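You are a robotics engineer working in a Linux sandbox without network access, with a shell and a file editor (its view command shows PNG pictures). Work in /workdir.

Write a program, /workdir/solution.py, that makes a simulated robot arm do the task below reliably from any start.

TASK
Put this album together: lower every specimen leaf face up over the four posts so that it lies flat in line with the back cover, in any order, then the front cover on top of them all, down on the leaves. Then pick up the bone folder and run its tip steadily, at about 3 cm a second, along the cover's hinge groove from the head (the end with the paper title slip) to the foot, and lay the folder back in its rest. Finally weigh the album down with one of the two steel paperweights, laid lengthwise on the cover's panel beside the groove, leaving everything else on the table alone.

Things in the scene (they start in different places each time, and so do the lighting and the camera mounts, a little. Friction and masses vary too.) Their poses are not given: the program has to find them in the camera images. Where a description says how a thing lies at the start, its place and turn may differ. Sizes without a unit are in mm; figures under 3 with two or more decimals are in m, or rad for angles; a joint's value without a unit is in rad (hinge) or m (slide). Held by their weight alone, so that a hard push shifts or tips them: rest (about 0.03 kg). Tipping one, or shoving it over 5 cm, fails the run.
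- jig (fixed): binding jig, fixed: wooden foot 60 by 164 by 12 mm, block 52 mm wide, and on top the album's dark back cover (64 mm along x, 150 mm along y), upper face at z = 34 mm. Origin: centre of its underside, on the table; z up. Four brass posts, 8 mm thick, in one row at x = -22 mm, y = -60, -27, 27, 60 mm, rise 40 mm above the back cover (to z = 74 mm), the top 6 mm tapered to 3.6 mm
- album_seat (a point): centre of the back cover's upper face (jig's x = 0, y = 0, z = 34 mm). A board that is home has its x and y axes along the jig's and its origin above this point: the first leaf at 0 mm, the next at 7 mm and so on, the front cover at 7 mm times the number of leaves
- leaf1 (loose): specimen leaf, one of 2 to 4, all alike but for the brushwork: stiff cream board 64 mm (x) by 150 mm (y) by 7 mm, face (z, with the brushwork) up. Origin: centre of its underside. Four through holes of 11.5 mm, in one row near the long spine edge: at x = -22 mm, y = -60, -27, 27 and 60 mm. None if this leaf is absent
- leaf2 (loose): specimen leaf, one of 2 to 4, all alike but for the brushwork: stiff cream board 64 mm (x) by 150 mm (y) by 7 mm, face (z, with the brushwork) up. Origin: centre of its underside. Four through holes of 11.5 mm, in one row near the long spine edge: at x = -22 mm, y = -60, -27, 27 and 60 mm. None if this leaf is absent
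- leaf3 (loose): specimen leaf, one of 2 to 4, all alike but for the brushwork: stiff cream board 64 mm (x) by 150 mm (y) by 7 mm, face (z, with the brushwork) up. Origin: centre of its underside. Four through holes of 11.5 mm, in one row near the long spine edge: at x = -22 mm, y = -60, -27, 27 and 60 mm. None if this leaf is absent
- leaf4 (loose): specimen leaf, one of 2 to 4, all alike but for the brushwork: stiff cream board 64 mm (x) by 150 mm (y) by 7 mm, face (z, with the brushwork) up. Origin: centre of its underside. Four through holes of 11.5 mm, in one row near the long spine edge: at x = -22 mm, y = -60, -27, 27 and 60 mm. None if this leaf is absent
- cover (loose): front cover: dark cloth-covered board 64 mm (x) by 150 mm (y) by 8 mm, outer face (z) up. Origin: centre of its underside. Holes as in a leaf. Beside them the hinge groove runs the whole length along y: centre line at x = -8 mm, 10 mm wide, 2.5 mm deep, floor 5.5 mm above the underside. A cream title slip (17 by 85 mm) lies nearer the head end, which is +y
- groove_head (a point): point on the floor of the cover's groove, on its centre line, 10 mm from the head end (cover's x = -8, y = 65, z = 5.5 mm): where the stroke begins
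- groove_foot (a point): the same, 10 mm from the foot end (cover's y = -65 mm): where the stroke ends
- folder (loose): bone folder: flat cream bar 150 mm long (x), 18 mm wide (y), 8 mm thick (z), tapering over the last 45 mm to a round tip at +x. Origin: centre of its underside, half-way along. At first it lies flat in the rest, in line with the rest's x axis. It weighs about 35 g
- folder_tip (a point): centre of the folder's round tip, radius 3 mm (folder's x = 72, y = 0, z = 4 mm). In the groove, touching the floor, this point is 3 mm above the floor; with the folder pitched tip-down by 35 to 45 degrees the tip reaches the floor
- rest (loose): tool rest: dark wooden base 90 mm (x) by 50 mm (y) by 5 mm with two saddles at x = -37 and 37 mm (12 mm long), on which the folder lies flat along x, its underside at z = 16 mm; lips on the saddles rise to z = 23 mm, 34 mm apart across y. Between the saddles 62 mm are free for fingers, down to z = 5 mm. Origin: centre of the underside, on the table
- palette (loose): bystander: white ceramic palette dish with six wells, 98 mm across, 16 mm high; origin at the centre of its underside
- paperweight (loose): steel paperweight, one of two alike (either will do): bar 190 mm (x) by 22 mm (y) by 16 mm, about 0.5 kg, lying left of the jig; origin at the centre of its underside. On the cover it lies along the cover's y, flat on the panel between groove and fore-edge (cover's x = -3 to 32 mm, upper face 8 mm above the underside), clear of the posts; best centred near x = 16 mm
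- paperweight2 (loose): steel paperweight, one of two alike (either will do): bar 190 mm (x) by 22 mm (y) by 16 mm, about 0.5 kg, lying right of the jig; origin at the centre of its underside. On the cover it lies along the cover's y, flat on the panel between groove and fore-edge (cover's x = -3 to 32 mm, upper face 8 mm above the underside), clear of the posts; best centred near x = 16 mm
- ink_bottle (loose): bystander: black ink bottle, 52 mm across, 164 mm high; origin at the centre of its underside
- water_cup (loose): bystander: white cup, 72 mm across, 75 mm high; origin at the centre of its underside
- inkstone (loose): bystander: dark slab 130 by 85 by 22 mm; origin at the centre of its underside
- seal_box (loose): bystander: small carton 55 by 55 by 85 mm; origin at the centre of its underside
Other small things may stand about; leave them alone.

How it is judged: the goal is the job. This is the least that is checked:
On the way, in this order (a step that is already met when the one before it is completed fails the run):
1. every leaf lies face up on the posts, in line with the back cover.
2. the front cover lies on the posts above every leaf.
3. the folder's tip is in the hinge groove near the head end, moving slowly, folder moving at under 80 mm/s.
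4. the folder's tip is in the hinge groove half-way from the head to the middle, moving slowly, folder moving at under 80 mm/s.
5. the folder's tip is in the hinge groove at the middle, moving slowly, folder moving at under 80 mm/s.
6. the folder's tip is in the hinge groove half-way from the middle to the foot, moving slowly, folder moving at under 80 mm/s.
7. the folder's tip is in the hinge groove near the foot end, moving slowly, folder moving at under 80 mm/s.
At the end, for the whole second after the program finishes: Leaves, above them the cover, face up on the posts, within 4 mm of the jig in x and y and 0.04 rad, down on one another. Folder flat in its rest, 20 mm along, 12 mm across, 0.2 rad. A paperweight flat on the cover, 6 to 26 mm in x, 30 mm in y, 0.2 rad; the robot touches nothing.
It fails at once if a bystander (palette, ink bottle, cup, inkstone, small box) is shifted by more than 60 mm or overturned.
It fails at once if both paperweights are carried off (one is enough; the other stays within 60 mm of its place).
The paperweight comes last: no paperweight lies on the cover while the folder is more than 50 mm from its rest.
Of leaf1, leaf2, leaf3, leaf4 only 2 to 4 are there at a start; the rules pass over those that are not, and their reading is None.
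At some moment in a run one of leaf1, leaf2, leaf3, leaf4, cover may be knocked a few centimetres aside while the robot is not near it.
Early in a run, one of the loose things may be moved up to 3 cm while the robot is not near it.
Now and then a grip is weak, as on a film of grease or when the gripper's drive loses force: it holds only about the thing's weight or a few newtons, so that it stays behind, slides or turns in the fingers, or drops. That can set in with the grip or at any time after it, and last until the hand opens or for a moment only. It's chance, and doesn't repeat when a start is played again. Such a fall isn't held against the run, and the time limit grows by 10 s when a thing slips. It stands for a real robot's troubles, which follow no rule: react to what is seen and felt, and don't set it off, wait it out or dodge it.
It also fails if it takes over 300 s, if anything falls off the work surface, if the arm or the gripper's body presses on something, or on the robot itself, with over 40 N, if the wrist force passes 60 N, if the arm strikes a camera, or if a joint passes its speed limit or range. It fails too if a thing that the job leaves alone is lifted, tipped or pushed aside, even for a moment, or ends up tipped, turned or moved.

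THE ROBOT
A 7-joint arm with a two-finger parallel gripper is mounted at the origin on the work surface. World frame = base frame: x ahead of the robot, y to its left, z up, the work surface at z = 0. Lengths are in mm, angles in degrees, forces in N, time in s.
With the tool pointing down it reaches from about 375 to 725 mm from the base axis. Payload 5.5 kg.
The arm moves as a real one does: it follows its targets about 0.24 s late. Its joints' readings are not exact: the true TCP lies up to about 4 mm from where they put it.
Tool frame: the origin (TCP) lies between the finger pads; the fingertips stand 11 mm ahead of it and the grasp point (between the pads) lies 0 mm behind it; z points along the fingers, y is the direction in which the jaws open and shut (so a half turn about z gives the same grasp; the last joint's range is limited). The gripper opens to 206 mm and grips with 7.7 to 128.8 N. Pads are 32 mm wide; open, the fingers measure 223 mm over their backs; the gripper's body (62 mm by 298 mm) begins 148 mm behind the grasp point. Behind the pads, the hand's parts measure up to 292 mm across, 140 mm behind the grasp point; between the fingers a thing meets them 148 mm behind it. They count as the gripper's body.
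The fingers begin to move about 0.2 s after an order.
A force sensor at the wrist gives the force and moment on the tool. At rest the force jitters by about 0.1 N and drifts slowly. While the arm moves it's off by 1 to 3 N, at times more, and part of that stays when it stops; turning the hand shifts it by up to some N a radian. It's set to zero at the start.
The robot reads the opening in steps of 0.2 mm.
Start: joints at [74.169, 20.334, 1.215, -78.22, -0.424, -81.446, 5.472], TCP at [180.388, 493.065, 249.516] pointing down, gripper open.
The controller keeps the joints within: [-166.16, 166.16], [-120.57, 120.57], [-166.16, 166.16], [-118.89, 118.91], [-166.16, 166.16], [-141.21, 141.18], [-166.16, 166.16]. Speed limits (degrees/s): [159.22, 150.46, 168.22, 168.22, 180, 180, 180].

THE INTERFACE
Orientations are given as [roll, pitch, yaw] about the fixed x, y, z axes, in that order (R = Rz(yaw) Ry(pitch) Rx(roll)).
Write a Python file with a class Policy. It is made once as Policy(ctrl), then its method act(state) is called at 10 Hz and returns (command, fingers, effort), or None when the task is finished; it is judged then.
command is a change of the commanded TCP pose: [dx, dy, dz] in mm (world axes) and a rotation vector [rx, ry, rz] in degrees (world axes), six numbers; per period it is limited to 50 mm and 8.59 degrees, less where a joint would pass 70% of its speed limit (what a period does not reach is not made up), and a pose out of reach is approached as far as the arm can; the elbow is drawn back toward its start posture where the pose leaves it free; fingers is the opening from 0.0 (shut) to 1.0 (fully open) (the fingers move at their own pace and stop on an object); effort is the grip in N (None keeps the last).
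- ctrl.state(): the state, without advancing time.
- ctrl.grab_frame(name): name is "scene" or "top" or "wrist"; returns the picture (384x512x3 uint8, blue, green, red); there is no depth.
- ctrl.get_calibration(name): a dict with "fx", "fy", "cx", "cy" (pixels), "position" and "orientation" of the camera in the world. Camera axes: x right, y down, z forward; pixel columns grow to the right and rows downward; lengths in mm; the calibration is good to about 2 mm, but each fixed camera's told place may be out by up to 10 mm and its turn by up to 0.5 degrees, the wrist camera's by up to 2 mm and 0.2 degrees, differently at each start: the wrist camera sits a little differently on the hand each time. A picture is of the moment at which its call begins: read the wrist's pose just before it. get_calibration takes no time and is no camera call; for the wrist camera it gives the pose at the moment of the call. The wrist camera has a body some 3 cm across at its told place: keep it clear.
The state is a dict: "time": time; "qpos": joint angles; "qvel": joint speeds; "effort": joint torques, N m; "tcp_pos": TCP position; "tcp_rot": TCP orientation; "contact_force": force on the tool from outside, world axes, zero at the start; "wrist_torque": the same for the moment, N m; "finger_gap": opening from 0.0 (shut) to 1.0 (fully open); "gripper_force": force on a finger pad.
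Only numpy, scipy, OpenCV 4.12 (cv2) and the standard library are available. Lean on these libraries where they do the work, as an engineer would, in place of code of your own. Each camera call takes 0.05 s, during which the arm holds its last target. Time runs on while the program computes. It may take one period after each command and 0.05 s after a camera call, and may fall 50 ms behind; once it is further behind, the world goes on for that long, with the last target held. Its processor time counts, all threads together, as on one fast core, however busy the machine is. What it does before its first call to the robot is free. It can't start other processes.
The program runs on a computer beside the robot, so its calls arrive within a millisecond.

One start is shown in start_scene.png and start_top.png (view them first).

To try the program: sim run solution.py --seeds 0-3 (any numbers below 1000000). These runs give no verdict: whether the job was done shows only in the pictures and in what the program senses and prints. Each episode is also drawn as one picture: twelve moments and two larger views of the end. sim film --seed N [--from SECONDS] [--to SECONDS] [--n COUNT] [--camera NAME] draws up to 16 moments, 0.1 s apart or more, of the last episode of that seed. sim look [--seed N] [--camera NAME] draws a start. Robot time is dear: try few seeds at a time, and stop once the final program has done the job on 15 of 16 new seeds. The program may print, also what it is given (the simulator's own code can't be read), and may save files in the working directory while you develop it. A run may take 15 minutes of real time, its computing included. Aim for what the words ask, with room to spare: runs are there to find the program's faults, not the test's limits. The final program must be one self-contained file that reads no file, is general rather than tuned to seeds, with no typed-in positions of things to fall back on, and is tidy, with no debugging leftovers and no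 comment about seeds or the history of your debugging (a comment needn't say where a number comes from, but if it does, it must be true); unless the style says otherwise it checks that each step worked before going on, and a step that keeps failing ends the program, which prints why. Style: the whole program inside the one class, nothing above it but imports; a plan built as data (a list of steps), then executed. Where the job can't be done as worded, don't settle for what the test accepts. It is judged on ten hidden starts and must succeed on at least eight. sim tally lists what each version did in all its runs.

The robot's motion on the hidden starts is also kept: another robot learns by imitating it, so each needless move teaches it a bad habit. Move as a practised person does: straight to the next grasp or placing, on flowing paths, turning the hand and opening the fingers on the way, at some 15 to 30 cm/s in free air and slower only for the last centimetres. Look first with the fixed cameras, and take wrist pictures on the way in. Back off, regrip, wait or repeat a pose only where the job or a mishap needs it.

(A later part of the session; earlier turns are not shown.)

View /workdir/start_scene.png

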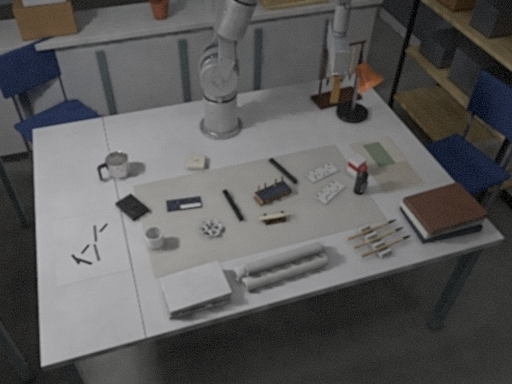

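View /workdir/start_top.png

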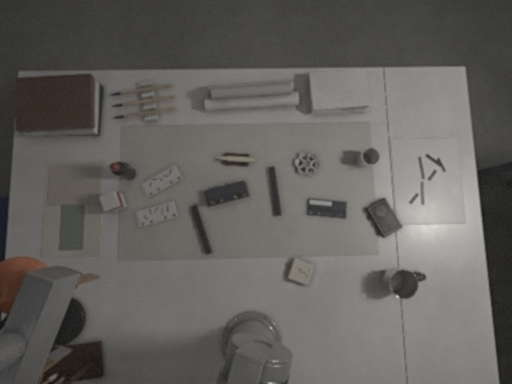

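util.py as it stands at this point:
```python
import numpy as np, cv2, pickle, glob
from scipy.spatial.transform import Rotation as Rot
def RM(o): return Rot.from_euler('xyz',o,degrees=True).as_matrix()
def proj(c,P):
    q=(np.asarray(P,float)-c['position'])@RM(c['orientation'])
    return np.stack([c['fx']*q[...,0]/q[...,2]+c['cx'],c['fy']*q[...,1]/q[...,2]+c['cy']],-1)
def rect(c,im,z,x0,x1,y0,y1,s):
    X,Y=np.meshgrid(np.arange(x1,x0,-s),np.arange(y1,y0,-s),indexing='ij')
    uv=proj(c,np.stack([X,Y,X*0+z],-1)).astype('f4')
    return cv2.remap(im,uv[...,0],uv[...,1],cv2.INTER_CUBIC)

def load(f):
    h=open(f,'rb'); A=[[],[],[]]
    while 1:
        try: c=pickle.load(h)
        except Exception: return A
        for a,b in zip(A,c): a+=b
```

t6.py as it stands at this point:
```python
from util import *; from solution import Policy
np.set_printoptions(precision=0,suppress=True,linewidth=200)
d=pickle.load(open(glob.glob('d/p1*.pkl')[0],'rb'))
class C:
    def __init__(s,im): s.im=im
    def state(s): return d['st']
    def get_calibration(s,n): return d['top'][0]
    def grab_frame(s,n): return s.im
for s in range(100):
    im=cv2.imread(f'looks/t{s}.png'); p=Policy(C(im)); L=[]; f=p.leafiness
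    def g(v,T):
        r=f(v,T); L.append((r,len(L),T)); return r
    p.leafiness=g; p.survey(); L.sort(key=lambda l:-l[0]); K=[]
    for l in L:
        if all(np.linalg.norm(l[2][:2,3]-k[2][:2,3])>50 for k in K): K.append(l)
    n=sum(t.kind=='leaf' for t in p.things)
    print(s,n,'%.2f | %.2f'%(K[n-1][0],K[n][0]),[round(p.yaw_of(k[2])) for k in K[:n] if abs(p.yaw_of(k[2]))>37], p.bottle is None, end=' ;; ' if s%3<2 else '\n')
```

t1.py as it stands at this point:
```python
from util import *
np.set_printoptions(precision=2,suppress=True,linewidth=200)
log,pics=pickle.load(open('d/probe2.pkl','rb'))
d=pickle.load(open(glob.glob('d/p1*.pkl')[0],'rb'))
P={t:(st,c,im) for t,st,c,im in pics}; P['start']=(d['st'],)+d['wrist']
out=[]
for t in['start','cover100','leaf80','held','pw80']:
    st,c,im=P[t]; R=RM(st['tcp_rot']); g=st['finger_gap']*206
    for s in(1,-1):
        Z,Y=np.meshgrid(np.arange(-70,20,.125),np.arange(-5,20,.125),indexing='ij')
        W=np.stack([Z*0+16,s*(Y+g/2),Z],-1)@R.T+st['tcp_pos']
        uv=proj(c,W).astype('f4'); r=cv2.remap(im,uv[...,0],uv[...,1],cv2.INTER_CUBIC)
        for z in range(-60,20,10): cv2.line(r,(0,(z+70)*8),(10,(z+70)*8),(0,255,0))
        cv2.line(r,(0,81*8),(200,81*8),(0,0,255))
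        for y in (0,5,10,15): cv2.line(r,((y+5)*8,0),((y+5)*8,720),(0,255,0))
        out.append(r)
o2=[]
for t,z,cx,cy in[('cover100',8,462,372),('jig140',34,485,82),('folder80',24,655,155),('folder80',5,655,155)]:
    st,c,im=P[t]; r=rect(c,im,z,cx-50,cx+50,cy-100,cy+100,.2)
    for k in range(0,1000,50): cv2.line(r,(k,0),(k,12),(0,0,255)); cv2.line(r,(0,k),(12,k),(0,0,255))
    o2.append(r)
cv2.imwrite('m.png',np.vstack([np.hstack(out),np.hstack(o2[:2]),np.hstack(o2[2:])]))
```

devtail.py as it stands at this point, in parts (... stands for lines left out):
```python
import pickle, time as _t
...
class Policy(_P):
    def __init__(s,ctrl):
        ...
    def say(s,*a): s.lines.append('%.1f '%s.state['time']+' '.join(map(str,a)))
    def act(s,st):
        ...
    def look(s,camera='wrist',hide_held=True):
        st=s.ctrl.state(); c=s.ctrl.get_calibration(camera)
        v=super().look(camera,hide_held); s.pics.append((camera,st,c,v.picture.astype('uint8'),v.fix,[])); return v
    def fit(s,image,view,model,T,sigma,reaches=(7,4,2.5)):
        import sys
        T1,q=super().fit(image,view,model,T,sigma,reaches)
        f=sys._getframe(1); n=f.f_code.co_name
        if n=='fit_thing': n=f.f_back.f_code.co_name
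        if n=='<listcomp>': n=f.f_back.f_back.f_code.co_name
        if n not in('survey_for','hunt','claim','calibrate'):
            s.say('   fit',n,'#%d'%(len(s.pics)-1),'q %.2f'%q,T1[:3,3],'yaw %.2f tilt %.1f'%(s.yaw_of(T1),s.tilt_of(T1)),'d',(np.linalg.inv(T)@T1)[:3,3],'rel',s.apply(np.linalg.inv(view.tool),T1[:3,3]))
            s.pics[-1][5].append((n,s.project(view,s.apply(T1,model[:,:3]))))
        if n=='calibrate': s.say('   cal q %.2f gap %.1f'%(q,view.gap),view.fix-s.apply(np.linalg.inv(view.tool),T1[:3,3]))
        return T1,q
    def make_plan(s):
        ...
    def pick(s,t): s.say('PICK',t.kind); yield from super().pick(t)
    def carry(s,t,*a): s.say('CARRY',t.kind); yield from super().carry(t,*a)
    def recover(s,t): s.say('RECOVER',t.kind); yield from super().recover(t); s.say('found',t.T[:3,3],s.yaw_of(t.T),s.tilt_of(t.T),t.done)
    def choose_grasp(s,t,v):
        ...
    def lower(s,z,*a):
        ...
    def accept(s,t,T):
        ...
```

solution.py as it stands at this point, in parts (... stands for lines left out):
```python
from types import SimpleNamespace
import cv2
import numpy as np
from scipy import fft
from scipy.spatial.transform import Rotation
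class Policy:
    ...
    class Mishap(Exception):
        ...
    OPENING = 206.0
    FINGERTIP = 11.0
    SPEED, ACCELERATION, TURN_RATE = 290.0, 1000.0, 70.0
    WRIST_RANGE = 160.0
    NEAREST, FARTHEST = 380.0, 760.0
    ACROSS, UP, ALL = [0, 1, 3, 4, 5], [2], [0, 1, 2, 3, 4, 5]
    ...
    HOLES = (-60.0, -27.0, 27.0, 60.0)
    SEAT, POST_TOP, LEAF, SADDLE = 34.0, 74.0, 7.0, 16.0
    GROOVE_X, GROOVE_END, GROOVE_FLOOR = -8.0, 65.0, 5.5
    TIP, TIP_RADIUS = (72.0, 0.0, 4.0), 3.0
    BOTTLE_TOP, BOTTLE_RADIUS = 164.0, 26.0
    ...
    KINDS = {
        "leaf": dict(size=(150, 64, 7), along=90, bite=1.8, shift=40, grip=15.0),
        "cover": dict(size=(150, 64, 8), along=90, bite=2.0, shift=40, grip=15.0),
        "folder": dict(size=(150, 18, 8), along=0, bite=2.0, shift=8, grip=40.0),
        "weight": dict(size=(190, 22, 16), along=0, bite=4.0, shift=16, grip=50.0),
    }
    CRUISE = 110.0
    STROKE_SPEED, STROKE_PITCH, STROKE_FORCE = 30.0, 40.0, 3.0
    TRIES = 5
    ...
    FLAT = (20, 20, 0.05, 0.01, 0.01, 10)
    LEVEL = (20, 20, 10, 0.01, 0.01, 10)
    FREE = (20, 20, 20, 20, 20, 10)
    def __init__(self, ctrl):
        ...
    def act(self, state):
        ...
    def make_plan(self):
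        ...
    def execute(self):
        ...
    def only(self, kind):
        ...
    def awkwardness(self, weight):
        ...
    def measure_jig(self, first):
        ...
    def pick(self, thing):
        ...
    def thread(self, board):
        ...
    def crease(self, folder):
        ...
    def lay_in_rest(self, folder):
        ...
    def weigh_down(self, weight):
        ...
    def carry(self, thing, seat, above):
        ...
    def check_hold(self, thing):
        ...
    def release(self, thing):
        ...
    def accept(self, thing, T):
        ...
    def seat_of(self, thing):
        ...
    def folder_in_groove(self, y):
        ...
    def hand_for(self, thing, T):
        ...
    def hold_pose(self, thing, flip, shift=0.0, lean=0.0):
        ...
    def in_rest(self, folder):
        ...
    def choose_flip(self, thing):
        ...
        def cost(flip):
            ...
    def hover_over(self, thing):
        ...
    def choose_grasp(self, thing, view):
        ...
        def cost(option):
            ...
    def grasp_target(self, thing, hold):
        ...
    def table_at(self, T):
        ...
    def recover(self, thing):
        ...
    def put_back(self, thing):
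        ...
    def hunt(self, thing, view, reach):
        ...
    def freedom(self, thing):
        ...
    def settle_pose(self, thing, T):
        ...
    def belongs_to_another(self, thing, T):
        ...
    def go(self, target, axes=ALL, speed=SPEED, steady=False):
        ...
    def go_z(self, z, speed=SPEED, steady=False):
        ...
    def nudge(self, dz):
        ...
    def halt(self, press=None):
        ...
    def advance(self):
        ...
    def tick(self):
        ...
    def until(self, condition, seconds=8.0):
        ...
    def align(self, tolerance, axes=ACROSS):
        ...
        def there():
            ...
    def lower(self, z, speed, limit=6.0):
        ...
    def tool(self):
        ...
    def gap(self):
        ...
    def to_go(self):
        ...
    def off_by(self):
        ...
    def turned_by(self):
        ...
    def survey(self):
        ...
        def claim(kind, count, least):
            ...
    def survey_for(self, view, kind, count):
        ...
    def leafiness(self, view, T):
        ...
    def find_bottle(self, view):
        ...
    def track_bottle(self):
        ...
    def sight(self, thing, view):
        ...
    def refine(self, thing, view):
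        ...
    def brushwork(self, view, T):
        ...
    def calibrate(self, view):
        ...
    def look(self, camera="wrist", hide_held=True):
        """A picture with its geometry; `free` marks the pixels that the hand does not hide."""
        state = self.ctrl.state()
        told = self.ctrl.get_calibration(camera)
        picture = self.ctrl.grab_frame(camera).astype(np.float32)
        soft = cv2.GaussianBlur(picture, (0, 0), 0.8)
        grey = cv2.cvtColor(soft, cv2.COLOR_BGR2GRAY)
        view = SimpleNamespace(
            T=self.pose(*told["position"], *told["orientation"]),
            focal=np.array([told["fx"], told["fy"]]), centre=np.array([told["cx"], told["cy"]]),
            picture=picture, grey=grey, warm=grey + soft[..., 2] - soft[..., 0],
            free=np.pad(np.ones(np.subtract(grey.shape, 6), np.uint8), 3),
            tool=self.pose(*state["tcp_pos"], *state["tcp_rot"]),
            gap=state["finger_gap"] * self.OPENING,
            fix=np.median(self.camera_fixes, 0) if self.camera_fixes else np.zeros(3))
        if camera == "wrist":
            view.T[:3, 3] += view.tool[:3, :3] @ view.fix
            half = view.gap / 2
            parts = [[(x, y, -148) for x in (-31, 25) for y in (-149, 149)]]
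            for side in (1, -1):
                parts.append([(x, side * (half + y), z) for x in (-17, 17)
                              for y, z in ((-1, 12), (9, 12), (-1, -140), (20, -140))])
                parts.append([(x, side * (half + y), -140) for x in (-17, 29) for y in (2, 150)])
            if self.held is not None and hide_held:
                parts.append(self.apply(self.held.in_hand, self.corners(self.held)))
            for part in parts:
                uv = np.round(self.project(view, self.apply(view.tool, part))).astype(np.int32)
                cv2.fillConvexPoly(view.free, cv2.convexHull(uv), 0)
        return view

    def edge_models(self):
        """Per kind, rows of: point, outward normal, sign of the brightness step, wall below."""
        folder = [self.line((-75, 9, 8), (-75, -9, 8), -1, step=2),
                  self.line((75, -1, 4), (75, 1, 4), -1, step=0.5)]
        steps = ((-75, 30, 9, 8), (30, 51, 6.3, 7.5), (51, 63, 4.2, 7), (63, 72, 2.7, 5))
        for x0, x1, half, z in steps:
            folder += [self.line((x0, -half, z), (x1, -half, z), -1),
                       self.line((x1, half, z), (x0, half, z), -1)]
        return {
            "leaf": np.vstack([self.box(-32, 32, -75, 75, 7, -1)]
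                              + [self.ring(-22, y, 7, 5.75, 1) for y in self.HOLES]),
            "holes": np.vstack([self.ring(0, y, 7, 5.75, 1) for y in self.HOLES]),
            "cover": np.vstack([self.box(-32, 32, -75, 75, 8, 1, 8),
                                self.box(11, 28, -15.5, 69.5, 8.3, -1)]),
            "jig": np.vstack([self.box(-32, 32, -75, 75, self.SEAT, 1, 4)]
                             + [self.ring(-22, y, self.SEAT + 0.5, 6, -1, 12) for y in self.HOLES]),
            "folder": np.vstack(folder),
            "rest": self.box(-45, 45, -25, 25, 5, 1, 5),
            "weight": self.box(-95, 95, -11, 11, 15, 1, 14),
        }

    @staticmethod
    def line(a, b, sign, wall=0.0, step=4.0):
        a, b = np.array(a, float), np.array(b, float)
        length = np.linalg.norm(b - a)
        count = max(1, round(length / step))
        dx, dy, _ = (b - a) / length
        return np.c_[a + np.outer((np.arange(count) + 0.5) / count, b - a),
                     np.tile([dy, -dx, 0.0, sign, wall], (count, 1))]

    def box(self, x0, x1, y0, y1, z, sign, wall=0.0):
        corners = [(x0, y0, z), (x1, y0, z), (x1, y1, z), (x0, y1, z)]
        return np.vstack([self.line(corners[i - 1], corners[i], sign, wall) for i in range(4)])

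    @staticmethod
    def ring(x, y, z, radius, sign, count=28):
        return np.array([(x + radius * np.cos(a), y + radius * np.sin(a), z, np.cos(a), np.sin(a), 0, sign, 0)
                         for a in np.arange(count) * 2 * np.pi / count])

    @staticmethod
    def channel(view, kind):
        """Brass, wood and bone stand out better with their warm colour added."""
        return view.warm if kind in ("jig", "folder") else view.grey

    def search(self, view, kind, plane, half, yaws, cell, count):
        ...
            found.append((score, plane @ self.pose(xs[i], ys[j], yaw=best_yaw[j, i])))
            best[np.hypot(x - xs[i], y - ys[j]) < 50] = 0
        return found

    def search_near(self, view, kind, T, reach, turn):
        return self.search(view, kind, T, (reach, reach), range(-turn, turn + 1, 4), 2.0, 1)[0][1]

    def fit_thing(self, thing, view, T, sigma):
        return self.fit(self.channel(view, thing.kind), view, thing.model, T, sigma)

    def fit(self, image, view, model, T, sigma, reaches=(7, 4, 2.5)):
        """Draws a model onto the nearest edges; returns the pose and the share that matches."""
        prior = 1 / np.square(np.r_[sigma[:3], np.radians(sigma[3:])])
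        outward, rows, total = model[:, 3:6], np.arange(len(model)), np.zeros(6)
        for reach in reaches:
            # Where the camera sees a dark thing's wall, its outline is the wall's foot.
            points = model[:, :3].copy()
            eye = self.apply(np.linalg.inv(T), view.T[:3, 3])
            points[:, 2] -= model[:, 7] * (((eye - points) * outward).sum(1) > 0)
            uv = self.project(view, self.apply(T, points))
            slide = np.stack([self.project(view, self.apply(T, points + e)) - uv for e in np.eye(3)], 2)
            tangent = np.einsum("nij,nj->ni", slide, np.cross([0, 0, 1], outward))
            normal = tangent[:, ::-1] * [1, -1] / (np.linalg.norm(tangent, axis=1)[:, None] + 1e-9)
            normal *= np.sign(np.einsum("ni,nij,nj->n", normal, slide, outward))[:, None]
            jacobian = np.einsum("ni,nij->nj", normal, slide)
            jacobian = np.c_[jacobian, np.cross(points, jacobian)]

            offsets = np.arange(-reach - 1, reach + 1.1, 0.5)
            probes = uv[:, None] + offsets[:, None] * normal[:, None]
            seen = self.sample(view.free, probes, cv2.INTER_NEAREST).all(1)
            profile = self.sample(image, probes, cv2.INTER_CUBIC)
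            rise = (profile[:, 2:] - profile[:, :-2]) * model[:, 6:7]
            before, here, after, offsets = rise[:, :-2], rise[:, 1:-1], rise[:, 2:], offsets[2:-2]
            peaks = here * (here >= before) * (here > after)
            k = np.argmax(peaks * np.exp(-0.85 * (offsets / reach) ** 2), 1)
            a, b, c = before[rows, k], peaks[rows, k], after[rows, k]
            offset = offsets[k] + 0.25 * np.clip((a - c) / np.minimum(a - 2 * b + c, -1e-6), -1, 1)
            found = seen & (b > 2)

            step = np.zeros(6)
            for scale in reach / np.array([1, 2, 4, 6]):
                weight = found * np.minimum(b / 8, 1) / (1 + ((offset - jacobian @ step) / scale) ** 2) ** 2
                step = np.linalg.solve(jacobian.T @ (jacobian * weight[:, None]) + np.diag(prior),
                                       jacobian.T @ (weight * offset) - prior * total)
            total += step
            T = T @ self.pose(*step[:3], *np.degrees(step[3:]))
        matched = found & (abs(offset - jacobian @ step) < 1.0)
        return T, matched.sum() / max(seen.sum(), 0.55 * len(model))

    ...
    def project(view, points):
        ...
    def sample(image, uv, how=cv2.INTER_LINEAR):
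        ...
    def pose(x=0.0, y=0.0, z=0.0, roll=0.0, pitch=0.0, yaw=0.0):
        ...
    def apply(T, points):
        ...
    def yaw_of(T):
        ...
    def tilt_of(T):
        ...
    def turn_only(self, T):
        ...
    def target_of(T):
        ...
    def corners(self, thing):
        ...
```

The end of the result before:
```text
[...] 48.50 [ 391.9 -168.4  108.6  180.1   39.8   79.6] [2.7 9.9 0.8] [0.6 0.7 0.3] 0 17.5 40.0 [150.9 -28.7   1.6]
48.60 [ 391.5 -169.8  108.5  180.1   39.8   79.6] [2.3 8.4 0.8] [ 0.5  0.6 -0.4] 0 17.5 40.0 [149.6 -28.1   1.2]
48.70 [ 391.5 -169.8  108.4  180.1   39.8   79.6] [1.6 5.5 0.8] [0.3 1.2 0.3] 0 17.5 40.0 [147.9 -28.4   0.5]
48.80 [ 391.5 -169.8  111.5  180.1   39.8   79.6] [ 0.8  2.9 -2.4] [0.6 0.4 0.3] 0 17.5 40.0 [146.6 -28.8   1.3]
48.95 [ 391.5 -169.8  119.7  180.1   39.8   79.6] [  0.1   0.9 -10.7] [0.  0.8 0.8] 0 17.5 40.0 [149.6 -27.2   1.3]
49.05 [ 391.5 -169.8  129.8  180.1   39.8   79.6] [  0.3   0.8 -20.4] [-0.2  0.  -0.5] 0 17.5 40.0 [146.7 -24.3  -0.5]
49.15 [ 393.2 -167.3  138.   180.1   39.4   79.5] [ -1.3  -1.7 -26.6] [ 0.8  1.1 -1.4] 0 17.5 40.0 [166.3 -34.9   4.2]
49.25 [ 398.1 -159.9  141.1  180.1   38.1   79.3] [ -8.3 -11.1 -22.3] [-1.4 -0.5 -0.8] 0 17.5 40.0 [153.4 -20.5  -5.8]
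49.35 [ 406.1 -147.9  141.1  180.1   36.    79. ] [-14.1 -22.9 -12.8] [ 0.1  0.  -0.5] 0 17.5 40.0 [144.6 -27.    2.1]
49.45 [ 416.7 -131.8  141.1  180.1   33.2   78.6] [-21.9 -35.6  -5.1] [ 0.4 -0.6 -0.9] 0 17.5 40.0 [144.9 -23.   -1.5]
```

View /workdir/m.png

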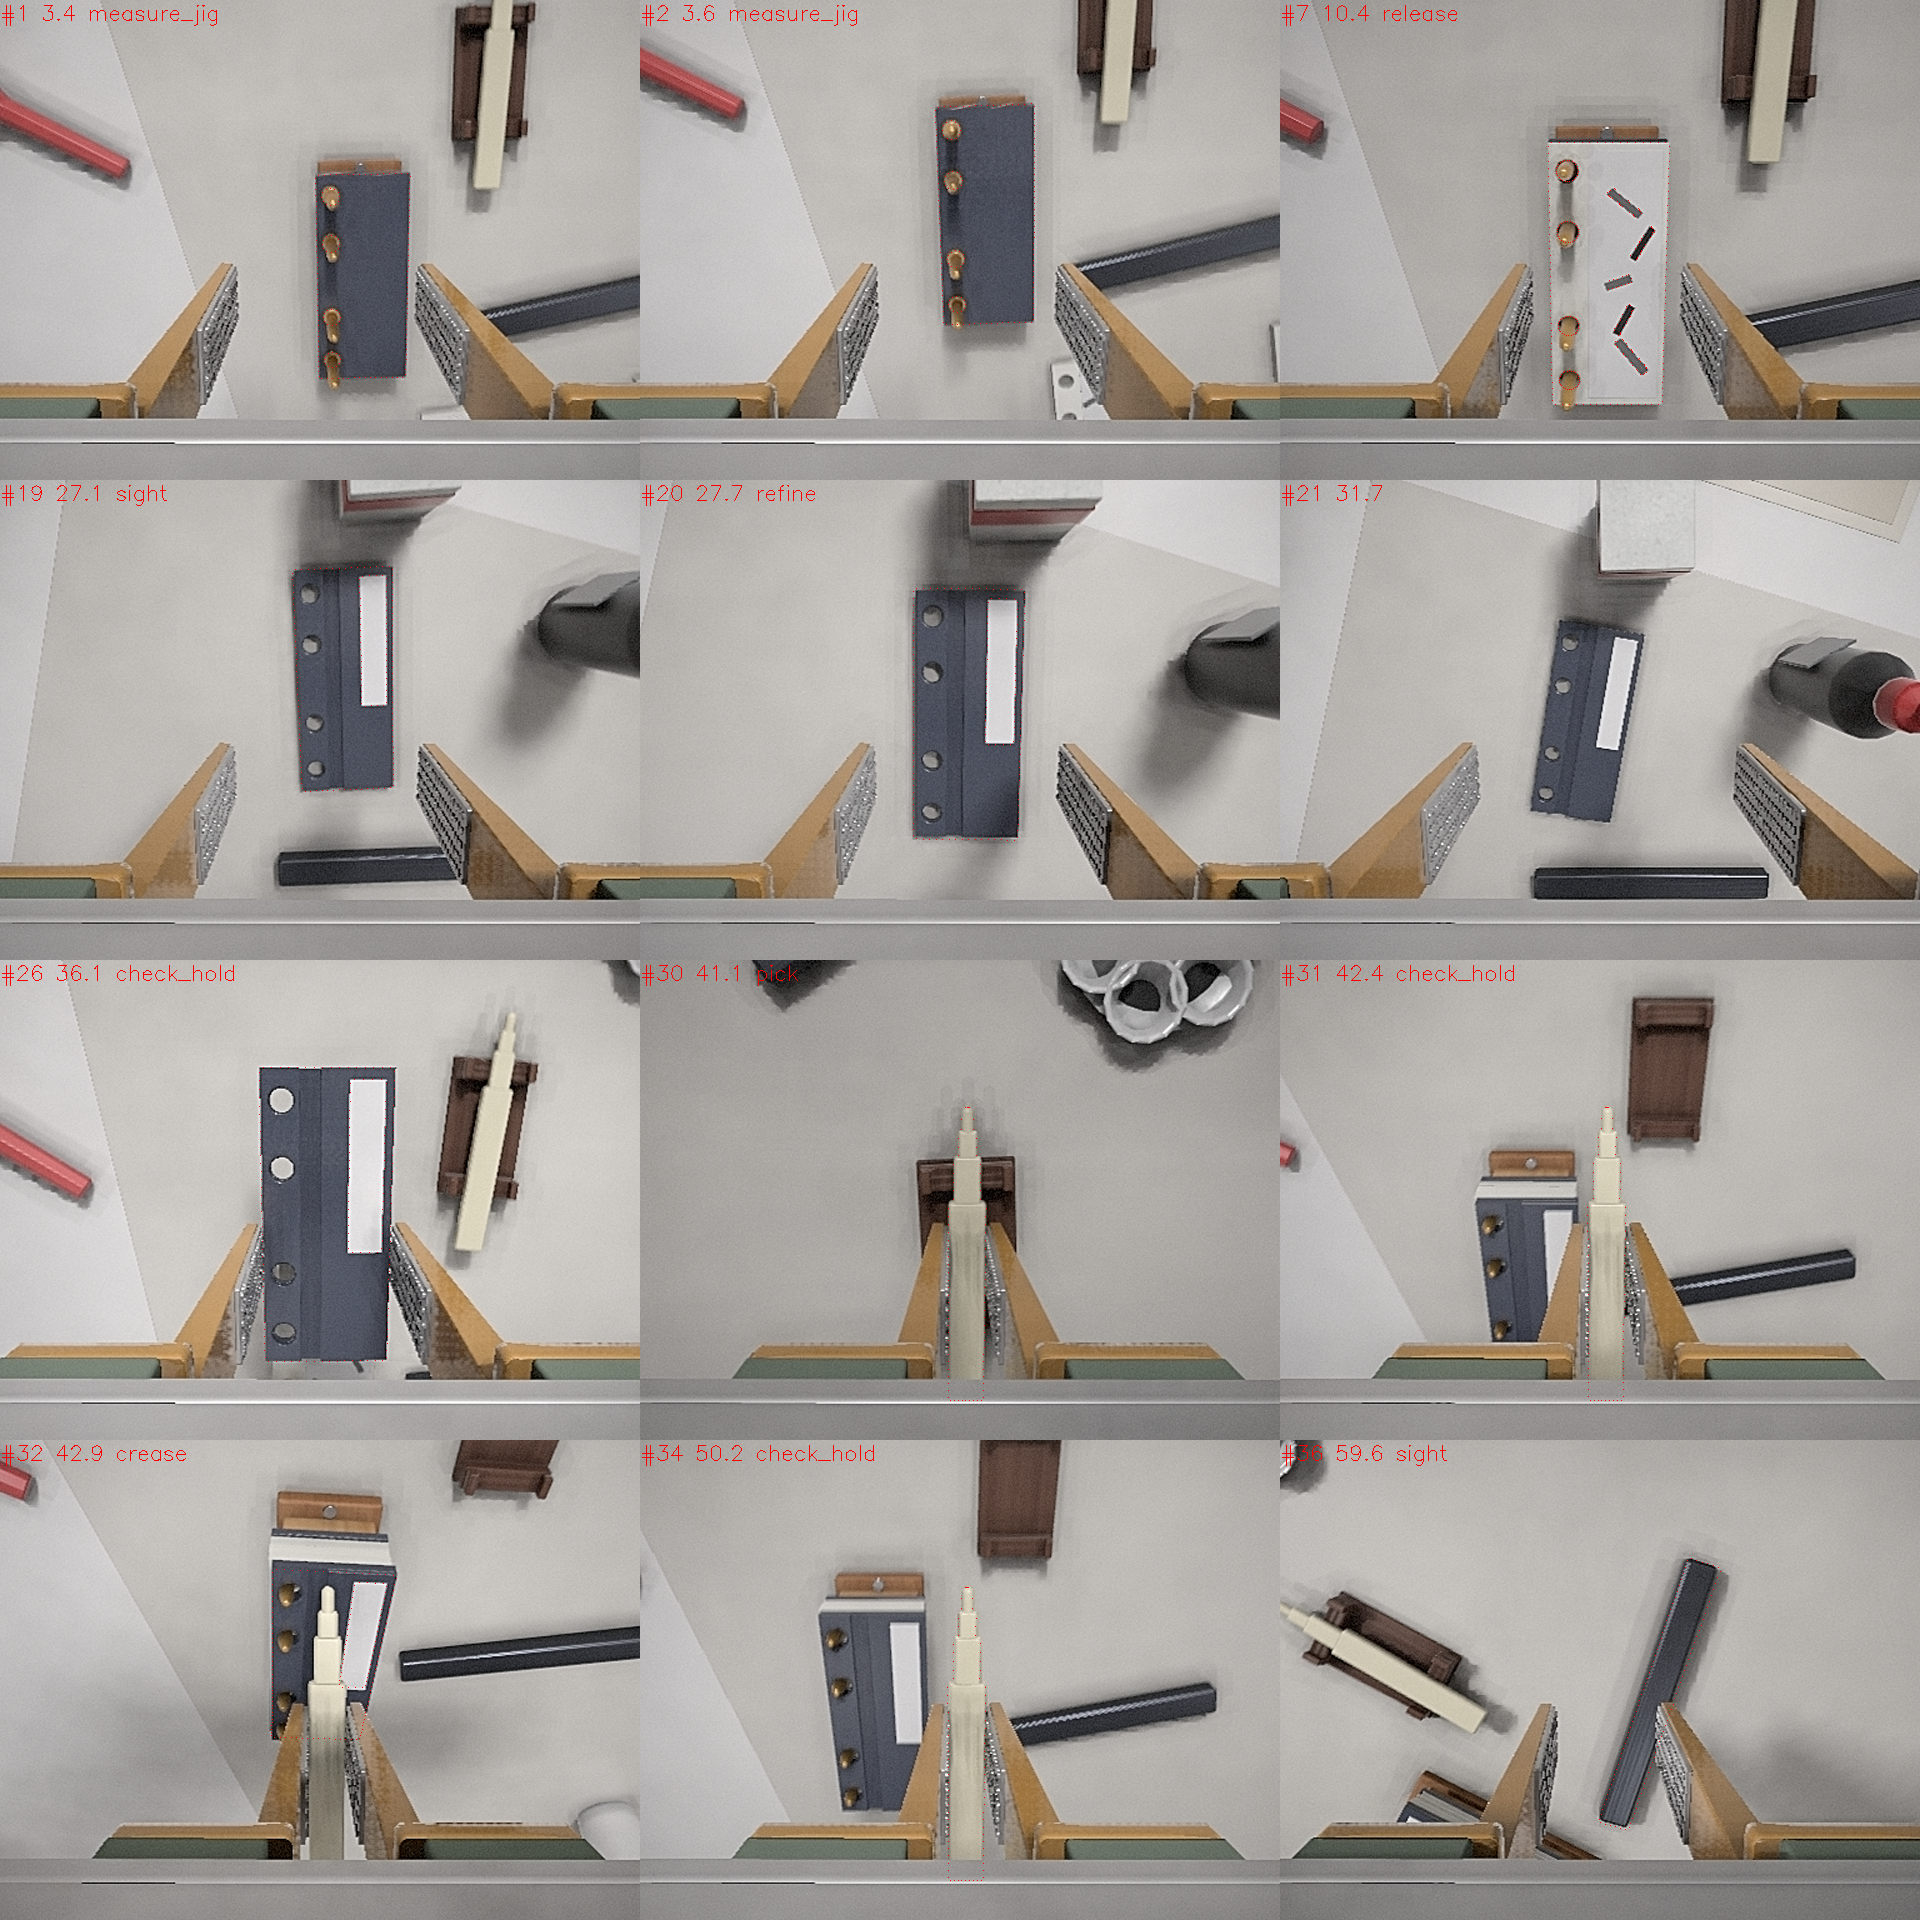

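```bash
cd /workdir; cat > t8.py <<'E'
from util import *; import sys,os
np.set_printoptions(precision=2,suppress=True,linewidth=200)
log,pics,lines=load('d/r219254311.pkl')
for st,c,o,cpu in log:
    if 43.9<st['time']<47.5: print('%.1f'%st['time'],st['qpos'],st['tcp_rot'],'%.1f'%(st['tcp_pos'][2]-c[2]))
o=[]
for i in (1,2,20,24):
    cam,st,c,im,fix,fits=pics[i]; uv=fits[-1][1]; x0,y0=(uv.mean(0)-[50,115]).astype(int)
    r=cv2.resize(im[y0:y0+230,x0:x0+100],None,fx=5,fy=5,interpolation=cv2.INTER_CUBIC)
    for p in uv: cv2.circle(r,tuple(np.round((p-[x0,y0]+.5)*5-.5).astype(int)),1,(0,0,255))
    o.append(r)
cv2.imwrite('m.png',np.hstack(o))
E
python3 t8.py
```

View /workdir/m.png

```text
44.0 [ 38.32  38.06 -10.42 -99.01 -24.69 -72.05 -37.14] [179.99  39.79  79.49] 3.2
44.1 [ 38.3   38.13 -10.42 -99.04 -24.7  -71.98 -37.1 ] [-179.99   39.82   79.47] 3.2
44.2 [ 38.29  38.2  -10.42 -99.07 -24.72 -71.92 -37.05] [-179.99   39.85   79.47] 3.3
44.3 [ 38.28  38.25 -10.42 -99.11 -24.74 -71.86 -37.01] [-179.99   39.88   79.46] 0.3
44.4 [ 38.27  38.3  -10.42 -99.14 -24.76 -71.8  -36.97] [-180.     39.9    79.45] -0.2
44.5 [ 38.25  38.31 -10.42 -99.17 -24.78 -71.76 -36.97] [-179.99   39.9    79.46] -0.5
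44.6 [ 38.21  38.31 -10.42 -99.27 -24.82 -71.67 -36.97] [-179.97   39.92   79.48] -0.9
44.7 [ 38.12  38.31 -10.42 -99.5  -24.9  -71.48 -37.02] [-179.86   39.96   79.62] -1.8
44.8 [ 38.02  38.26 -10.42 -99.81 -25.01 -71.23 -37.13] [-179.7    39.99   79.83] -2.8
44.9 [  37.9    38.13  -10.47 -100.15  -25.09  -70.97  -37.25] [-179.61   39.97   79.95] -3.2
45.0 [  37.78   37.98  -10.61 -100.5   -25.18  -70.7   -37.36] [-179.59   39.97   79.95] -3.1
45.1 [  37.65   37.83  -10.77 -100.84  -25.29  -70.42  -37.48] [-179.6    39.97   79.93] -3.0
45.2 [  37.52   37.69  -10.91 -101.18  -25.4   -70.13  -37.59] [-179.6    39.97   79.93] -2.9
45.3 [  37.39   37.55  -11.05 -101.52  -25.51  -69.84  -37.7 ] [-179.59   39.97   79.93] -2.9
45.4 [  37.26   37.41  -11.19 -101.85  -25.62  -69.55  -37.81] [-179.59   39.97   79.93] -2.9
45.5 [  37.13   37.28  -11.33 -102.19  -25.73  -69.26  -37.93] [-179.58   39.97   79.93] -2.8
45.6 [  36.99   37.14  -11.47 -102.52  -25.85  -68.97  -38.04] [-179.58   39.97   79.93] -2.8
45.7 [  36.85   37.01  -11.61 -102.85  -25.97  -68.68  -38.15] [-179.58   39.97   79.93] -2.7
45.8 [  36.72   36.88  -11.75 -103.17  -26.09  -68.39  -38.26] [-179.58   39.97   79.94] -2.7
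45.9 [  36.58   36.76  -11.89 -103.5   -26.21  -68.09  -38.37] [-179.58   39.97   79.94] -2.7
46.0 [  36.44   36.63  -12.04 -103.82  -26.33  -67.8   -38.48] [-179.58   39.97   79.94] -2.7
46.1 [  36.29   36.51  -12.18 -104.14  -26.46  -67.51  -38.6 ] [-179.58   39.97   79.94] -2.7
46.2 [  36.15   36.39  -12.32 -104.46  -26.58  -67.21  -38.71] [-179.58   39.97   79.94] -2.7
46.3 [  36.     36.27  -12.46 -104.77  -26.71  -66.92  -38.82] [-179.57   39.97   79.94] -2.7
46.4 [  35.85   36.14  -12.62 -105.09  -26.84  -66.62  -38.96] [-179.56   39.96   79.96] -2.6
46.5 [  35.7    35.93  -12.84 -105.41  -26.95  -66.32  -39.13] [-179.64   39.92   79.87] -1.8
46.6 [  35.54   35.67  -13.07 -105.75  -27.08  -66.02  -39.27] [-179.76   39.86   79.72] -0.7
46.7 [  35.38   35.46  -13.26 -106.06  -27.22  -65.73  -39.4 ] [-179.85   39.82   79.64] 0.1
46.8 [  35.23   35.31  -13.42 -106.35  -27.36  -65.42  -39.53] [-179.9    39.79   79.61] 0.4
46.9 [  35.07   35.2   -13.58 -106.65  -27.5   -65.12  -39.65] [-179.92   39.78   79.6 ] 0.5
47.0 [  34.92   35.1   -13.74 -106.95  -27.64  -64.81  -39.76] [-179.92   39.78   79.6 ] 0.6
47.1 [  34.76   35.    -13.89 -107.25  -27.78  -64.5   -39.88] [-179.92   39.78   79.6 ] 0.7
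47.2 [  34.6    34.9   -14.04 -107.54  -27.92  -64.19  -39.99] [-179.93   39.78   79.6 ] 0.7
47.3 [  34.44   34.81  -14.2  -107.83  -28.06  -63.88  -40.11] [-179.93   39.78   79.59] 0.7
47.4 [  34.28   34.72  -14.35 -108.12  -28.21  -63.57  -40.23] [-179.93   39.78   79.6 ] 0.7
```

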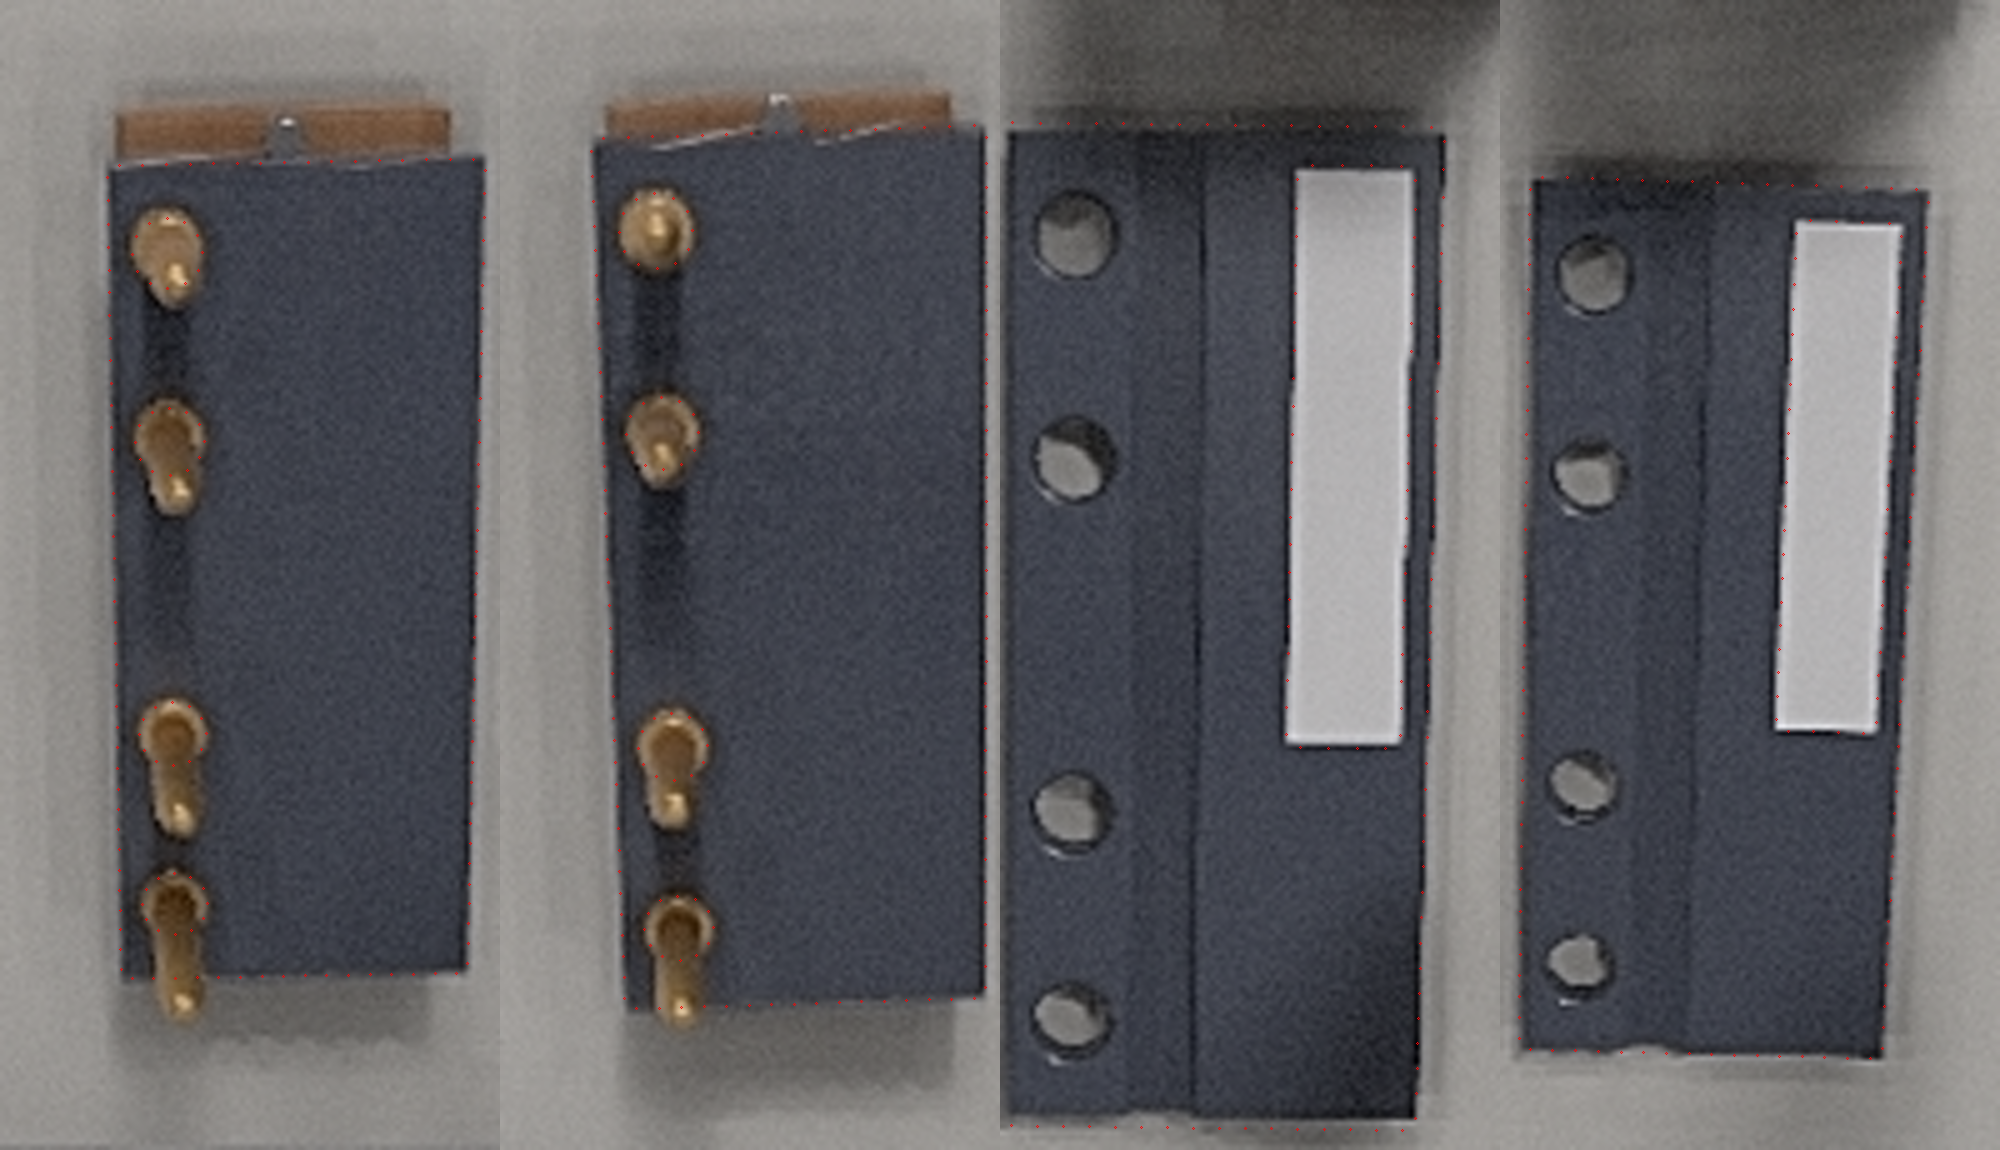

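```bash
cd /workdir; cat > replay.py <<'E'
from util import *; from solution import Policy
np.set_printoptions(precision=2,suppress=True,linewidth=200)
class C:
    def set(s,p): s.p=p; return s
    def state(s): return s.p[1]
    def get_calibration(s,n): return s.p[2]
    def grab_frame(s,n): return s.p[3]
def viewof(pic,fix=None):
    p=Policy(C().set(pic)); p.camera_fixes=[pic[4] if fix is None else np.array(fix)]; return p,p.look(pic[0])
def eul(T): return Rot.from_matrix(T[:3,:3]).as_euler('xyz',degrees=True)
E
cat > t9.py <<'E'
from replay import *
log,pics,lines=load('d/r219254311.pkl')
for i,k,T0 in [(19,'cover',(502,359,0,0,0,16)),(20,'cover',(502,359,0,0,0,16)),(21,'cover',(493,353,0,0,0,6)),(23,'cover',(493,353,0,0,0,6)),(24,'cover',(493,353,0,0,0,6)),(1,'jig',(422,-53,0,0,0,-14)),(2,'jig',(422,-53,0,0,0,-14)),(3,'leaf',(340,-288,0,0,0,-22)),(4,'leaf',(340,-288,0,0,0,-22)),(8,'leaf',(639,-273,0,0,0,-4)),(9,'leaf',(639,-273,0,0,0,-4)),(13,'leaf',(461,-260,0,0,0,-9)),(14,'leaf',(461,-260,0,0,0,-9))]:
    p,v=viewof(pics[i],(1.15,.5,-1.4)); t=pics[i][1]['time']
    a=min(range(len(log)),key=lambda j:abs(log[j][0]['time']-t)); A,B=log[a-1][0],log[a+1][0]; dt=B['time']-A['time']
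    print(i,k,'vel',(B['tcp_pos']-A['tcp_pos'])/dt,'pitchrate %.0f'%((B['tcp_rot'][1]-A['tcp_rot'][1])/dt),end=' ')
    for sg in(p.LEVEL,p.FREE):
        T,q=p.fit(p.channel(v,k),v,p.models[k],p.pose(*T0),sg); print(T[:3,3],eul(T),'%.2f'%q,end=' | ')
    print()
E
python3 t9.py
```

```text
19 cover vel [ 27.99 144.76 -29.87] pitchrate -0 [500.54 362.25   9.01] [ 0.    0.   15.82] 0.90 | [501.88 359.68   5.33] [ 3.32 -2.47 16.03] 0.91 | 
20 cover vel [ 23.02 -75.42 -61.23] pitchrate -12 [500.78 361.43   6.52] [ 0.    0.   15.79] 0.90 | [500.68 361.25   7.18] [ 0.98  1.25 15.88] 0.92 | 
21 cover vel [-13.05  15.67  -8.1 ] pitchrate 6 [493.31 353.62   1.65] [ 0.   -0.    6.28] 0.93 | [493.4  353.67   1.94] [ 0.42 -1.13  6.29] 0.93 | 
23 cover vel [-4.8  -4.34 -8.16] pitchrate 3 [493.46 353.7    2.23] [ 0.   -0.    6.25] 0.92 | [493.57 353.75   2.55] [ 0.57 -1.31  6.3 ] 0.91 | 
24 cover vel [ -28.21  -66.33 -221.74] pitchrate 2 [493.53 353.2   -0.39] [-0.   -0.    6.19] 0.96 | [493.58 353.21  -0.64] [-0.45 -0.33  6.16] 0.96 | 
1 jig vel [  10.95 -290.59  -30.01] pitchrate 0 [421.73 -54.39  -3.5 ] [ -0.    -0.   -14.38] 0.90 | [421.87 -54.57  -3.73] [ -0.31  -0.31 -14.4 ] 0.90 | 
2 jig vel [ -12.25 -273.58  -22.26] pitchrate 0 [421.98 -52.81  -1.65] [ -0.     0.   -14.36] 0.92 | [421.29 -52.76  -1.5 ] [ -0.41   1.23 -14.4 ] 0.92 | 
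3 leaf vel [ -64.7  -170.19  -46.72] pitchrate 0 [ 339.68 -288.83   -0.57] [ -0.     0.   -21.91] 1.00 | [ 339.53 -289.19   -1.83] [ -1.01   0.1  -21.9 ] 1.00 | 
4 leaf vel [ -17.93 -104.65  -57.29] pitchrate 0 [ 340.03 -288.5    -1.16] [ -0.     0.   -21.86] 1.00 | [ 339.95 -288.75   -2.26] [ -1.21  -0.12 -21.84] 1.00 | 
8 leaf vel [ 121.89 -126.33  -28.11] pitchrate 0 [ 639.11 -273.95   -1.7 ] [-0.    0.   -4.56] 1.00 | [ 639.09 -274.35   -3.14] [-1.03  0.6  -4.63] 1.00 | 
9 leaf vel [ 32.57 -28.23 -88.66] pitchrate -1 [ 638.87 -273.41   -2.34] [-0.    0.   -4.59] 1.00 | [ 638.83 -273.58   -3.28] [-1.06  0.55 -4.61] 1.00 | 
13 leaf vel [  34.75 -182.55  -28.3 ] pitchrate -1 [ 461.3  -260.2    -1.07] [-0.    0.   -9.01] 1.00 | [ 461.24 -260.52   -2.06] [-0.82  0.37 -9.04] 1.00 | 
14 leaf vel [  15.35 -103.58  -59.85] pitchrate -1 [ 461.3  -259.72   -1.34] [-0.    0.   -9.08] 1.00 | [ 461.23 -259.92   -2.37] [-0.98  0.51 -9.07] 1.00 |
```

```bash
cd /workdir; cat > ed.py <<'E'
class Ed:
    def __init__(s,f='solution.py'): s.f=f; s.s=open(f).read()
    def rep(s,a,b):
        assert s.s.count(a)==1,(s.s.count(a),a); s.s=s.s.replace(a,b)
    def between(s,a,b,t):
        assert s.s.count(a)==1,(s.s.count(a),a)
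        i=s.s.index(a); j=s.s.index(b,i); s.s=s.s[:i]+t+s.s[j:]
    def save(s): open(s.f,'w').write(s.s)
E
python3 - <<'E'
from ed import Ed
e=Ed()
e.rep('warm=grey + soft[..., 2] - soft[..., 0]','warm=grey + 1.5 * (soft[..., 2] - soft[..., 0])')
e.rep('''"""Brass, wood and bone stand out better with their warm colour added."""
        return view.warm if kind in ("jig", "folder") else view.grey''','''"""Blue cloth, brass and bone stand out from shadows with colour added to brightness."""
        return view.warm if kind in ("jig", "cover", "folder") else view.grey''')
e.rep('''            "cover": np.vstack([self.box(-32, 32, -75, 75, 8, 1, 8),
                                self.box(11, 28, -15.5, 69.5, 8.3, -1)]),''','''            "cover": np.vstack([self.box(-32, 32, -75, 75, 8, 1, 8), self.box(11, 28, -15.5, 69.5, 8.3, -1)]
                               + [self.ring(-22, y, 8, 5.75, -1, 14, 8) for y in self.HOLES]),''')
e.between('    def ring(','    @staticmethod\n    def channel','''    def ring(x, y, z, radius, sign, count=28, wall=0.0):
        """A round edge; with a wall it is a hole's, and its normals point inward."""
        way = -1 if wall else 1
        return np.array([(x + radius * np.cos(a), y + radius * np.sin(a), z,
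                          way * np.cos(a), way * np.sin(a), 0, way * sign, wall)
                         for a in np.arange(count) * 2 * np.pi / count])

''')
e.rep('''        return np.vstack([self.line(corners[i - 1], corners[i], sign, wall) for i in range(4)])''','''        sides = [(corners[i - 1], corners[i]) for i in range(4)]
        return np.vstack([self.line(a, b, sign, wall, min(4.0, np.linalg.norm(np.subtract(a, b)) / 10))
                          for a, b in sides])''')
e.rep('reaches=(7, 4, 2.5)):','reaches=(7, 5, 3.5, 2.5), least_seen=0.5):')
e.rep('0.55 * len(model))','least_seen * len(model))')
e.rep('''    def fit_thing(self, thing, view, T, sigma):
        return self.fit(self.channel(view, thing.kind), view, thing.model, T, sigma)''','''    def fit_thing(self, thing, view, T, sigma):
        between_fingers = view.gap < thing.size[1] + 4
        return self.fit(self.channel(view, thing.kind), view, thing.model, T, sigma,
                        least_seen=0.2 if between_fingers else 0.5)''')
e.rep('self.SEAT + 0.5, 6, -1, 12)','self.SEAT + 0.5, 6, -1, 16)')
e.save()
E
sed -i 's/def fit(s,image,view,model,T,sigma,reaches=(7,4,2.5)):/def fit(s,image,view,model,T,sigma,*a,**k):/; s/super().fit(image,view,model,T,sigma,reaches)/super().fit(image,view,model,T,sigma,*a,**k)/' devtail.py
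python3 t9.py | head -7; cat > t10.py <<'E'
from replay import *
log,pics,lines=load('d/r219254311.pkl')
for i in (30,31,33,34):
    p,v=viewof(pics[i]); T0=v.tool@p.pose(-1.96,-.12,5.4,180)
    T,q=p.fit(v.warm,v,p.models['folder'],T0,(8,.3,2,.1,3,.2),least_seen=.2); print(i,(np.linalg.inv(T0)@T)[:3,3],eul(np.linalg.inv(T0)@T),q)
for i in (36,37):
    p,v=viewof(pics[i]); T=p.search_near(v,'weight',p.pose(566,-126,0,yaw=0),66,40); print(T[:3,3],eul(T))
    for sg in p.FLAT,p.LEVEL:
        T1,q=p.fit(v.grey,v,p.models['weight'],T,sg); print(i,T1[:3,3],eul(T1),q)
# residual of cover parts
_,pp=pickle.load(open('d/probe2.pkl','rb'))
for pic,T0 in[(pics[24],(493,353,0,0,0,6)),(pics[25],(493,353,0,0,0,6)),(pics[20],(502,359,0,0,0,16)),(('wrist',)+pp[0][1:]+(np.zeros(3),),(450,365,-1,0,0,3))]:
    p,v=viewof(pic); m=p.models['cover']; T,q=p.fit(v.warm,v,m,p.pose(*T0),p.LEVEL); print(T[:3,3],q,end=' parts ')
    slip=(m[:,2]>8.1); hole=np.arange(len(m))>=len(m)-56
    for k in(slip,hole,~slip&~hole): print((np.linalg.inv(T)@p.fit(v.warm,v,m[k],T,p.FLAT,(2.5,2.5))[0])[:2,3],end=' ')
    print()
for t,st,c,im in pp:
    if t in('cover100','jig140','leaf80','leaf22','touch'):
        p,v=viewof(('wrist',st,c,im,np.zeros(3))); p.opening=v.gap; p.calibrate(v); print(t,p.camera_fixes[-1])
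E
python3 t10.py; python3 t6.py | tr ';' '\n' | grep -c '|'
```

```text
19 cover vel [ 27.99 144.76 -29.87] pitchrate -0 [502.52 359.73   0.42] [ 0.   -0.   15.91] 0.73 | [501.99 359.73   4.99] [ 3.6  -1.93 16.19] 0.73 | 
20 cover vel [ 23.02 -75.42 -61.23] pitchrate -12 [502.39 359.11  -0.96] [-0.   -0.   15.94] 0.85 | [502.48 359.13  -1.04] [-0.32 -1.05 15.91] 0.85 | 
21 cover vel [-13.05  15.67  -8.1 ] pitchrate 6 [493.48 353.32   0.63] [-0.  -0.   6.3] 0.93 | [493.63 353.33   0.78] [-0.19 -1.66  6.3 ] 0.92 | 
23 cover vel [-4.8  -4.34 -8.16] pitchrate 3 [493.66 353.27   0.85] [ 0.   -0.    6.27] 0.90 | [493.79 353.28   0.92] [-0.05 -1.38  6.29] 0.90 | 
24 cover vel [ -28.21  -66.33 -221.74] pitchrate 2 [493.64 353.07  -0.91] [-0.   -0.    6.22] 0.92 | [493.73 352.98  -1.42] [-0.74 -0.57  6.2 ] 0.91 | 
1 jig vel [  10.95 -290.59  -30.01] pitchrate 0 [421.76 -54.17  -3.16] [ -0.     0.   -14.38] 0.88 | [421.76 -54.46  -3.6 ] [ -0.49  -0.08 -14.42] 0.88 | 
2 jig vel [ -12.25 -273.58  -22.26] pitchrate 0 [421.99 -52.79  -1.69] [ -0.     0.   -14.38] 0.92 | [421.45 -52.83  -1.67] [ -0.47   0.92 -14.41] 0.92 | 
30 [ 0.03  0.   -0.11] [ 0.   -0.05 -0.01] 0.9705882352941176
31 [ 0.27  0.15 -0.52] [-0.    0.39  0.02] 0.6470588235294118
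33 [ 0.38 -0.11 -0.  ] [ 0.   -0.11 -0.04] 0.7647058823529411
34 [ 0.14  0.14 -0.38] [-0.    0.39  0.03] 0.5
[ 566. -120.    0.] [0. 0. 0.]
36 [ 564.36 -121.95   -0.  ] [-0.   -0.   -2.28] 0.5588235294117647
36 [ 564.44 -122.37   -2.87] [-0.   -0.   -2.28] 0.6407766990291263
[ 566. -122.    0.] [ 0.  0. -4.]
37 [ 564.39 -120.11   -0.  ] [ 0.   -0.   -2.13] 0.853448275862069
37 [ 564.49 -120.21   -3.76] [ 0.   0.  -2.1] 0.9827586206896551
[493.63 353.08  -0.91] 0.9203539823008849 parts [-0.17  0.07] [ 0.33 -0.25] [0.05 0.03] 
[493.55 353.81  -0.79] 0.8622448979591837 parts [-0.2   0.06] [ 0.14 -0.25] [ 0.14 -0.01] 
[502.4  359.12  -1.05] 0.8539823008849557 parts [-0.11  0.01] [ 0.22 -0.07] [0.02 0.02] 
[450.48 365.05  -1.76] 0.9070796460176991 parts [-0.48  0.29] [ 0.17 -0.09] [ 0.1  -0.06] 
cover100 [ 0.89  0.61 -0.99]
jig140 [ 1.06  0.62 -1.74]
leaf80 [ 0.79  0.61 -1.07]
leaf22 [ 0.76  0.57 -0.76]
touch [ 0.82  0.63 -0.66]
13
Traceback (most recent call last):
  File "/workdir/t6.py", line 13, in <module>
    p.leafiness=g; p.survey(); L.sort(key=lambda l:-l[0]); K=[]
                   ~~~~~~~~^^
  File "/workdir/solution.py", line 638, in survey
    found = {kind: claim(kind, count, least) for kind, count, least in
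                   ~~~~~^^^^^^^^^^^^^^^^^^^^
  File "/workdir/solution.py", line 635, in claim
    raise self.Mishap(f"the top camera shows no {kind}")
solution.Policy.Mishap: the top camera shows no cover
```

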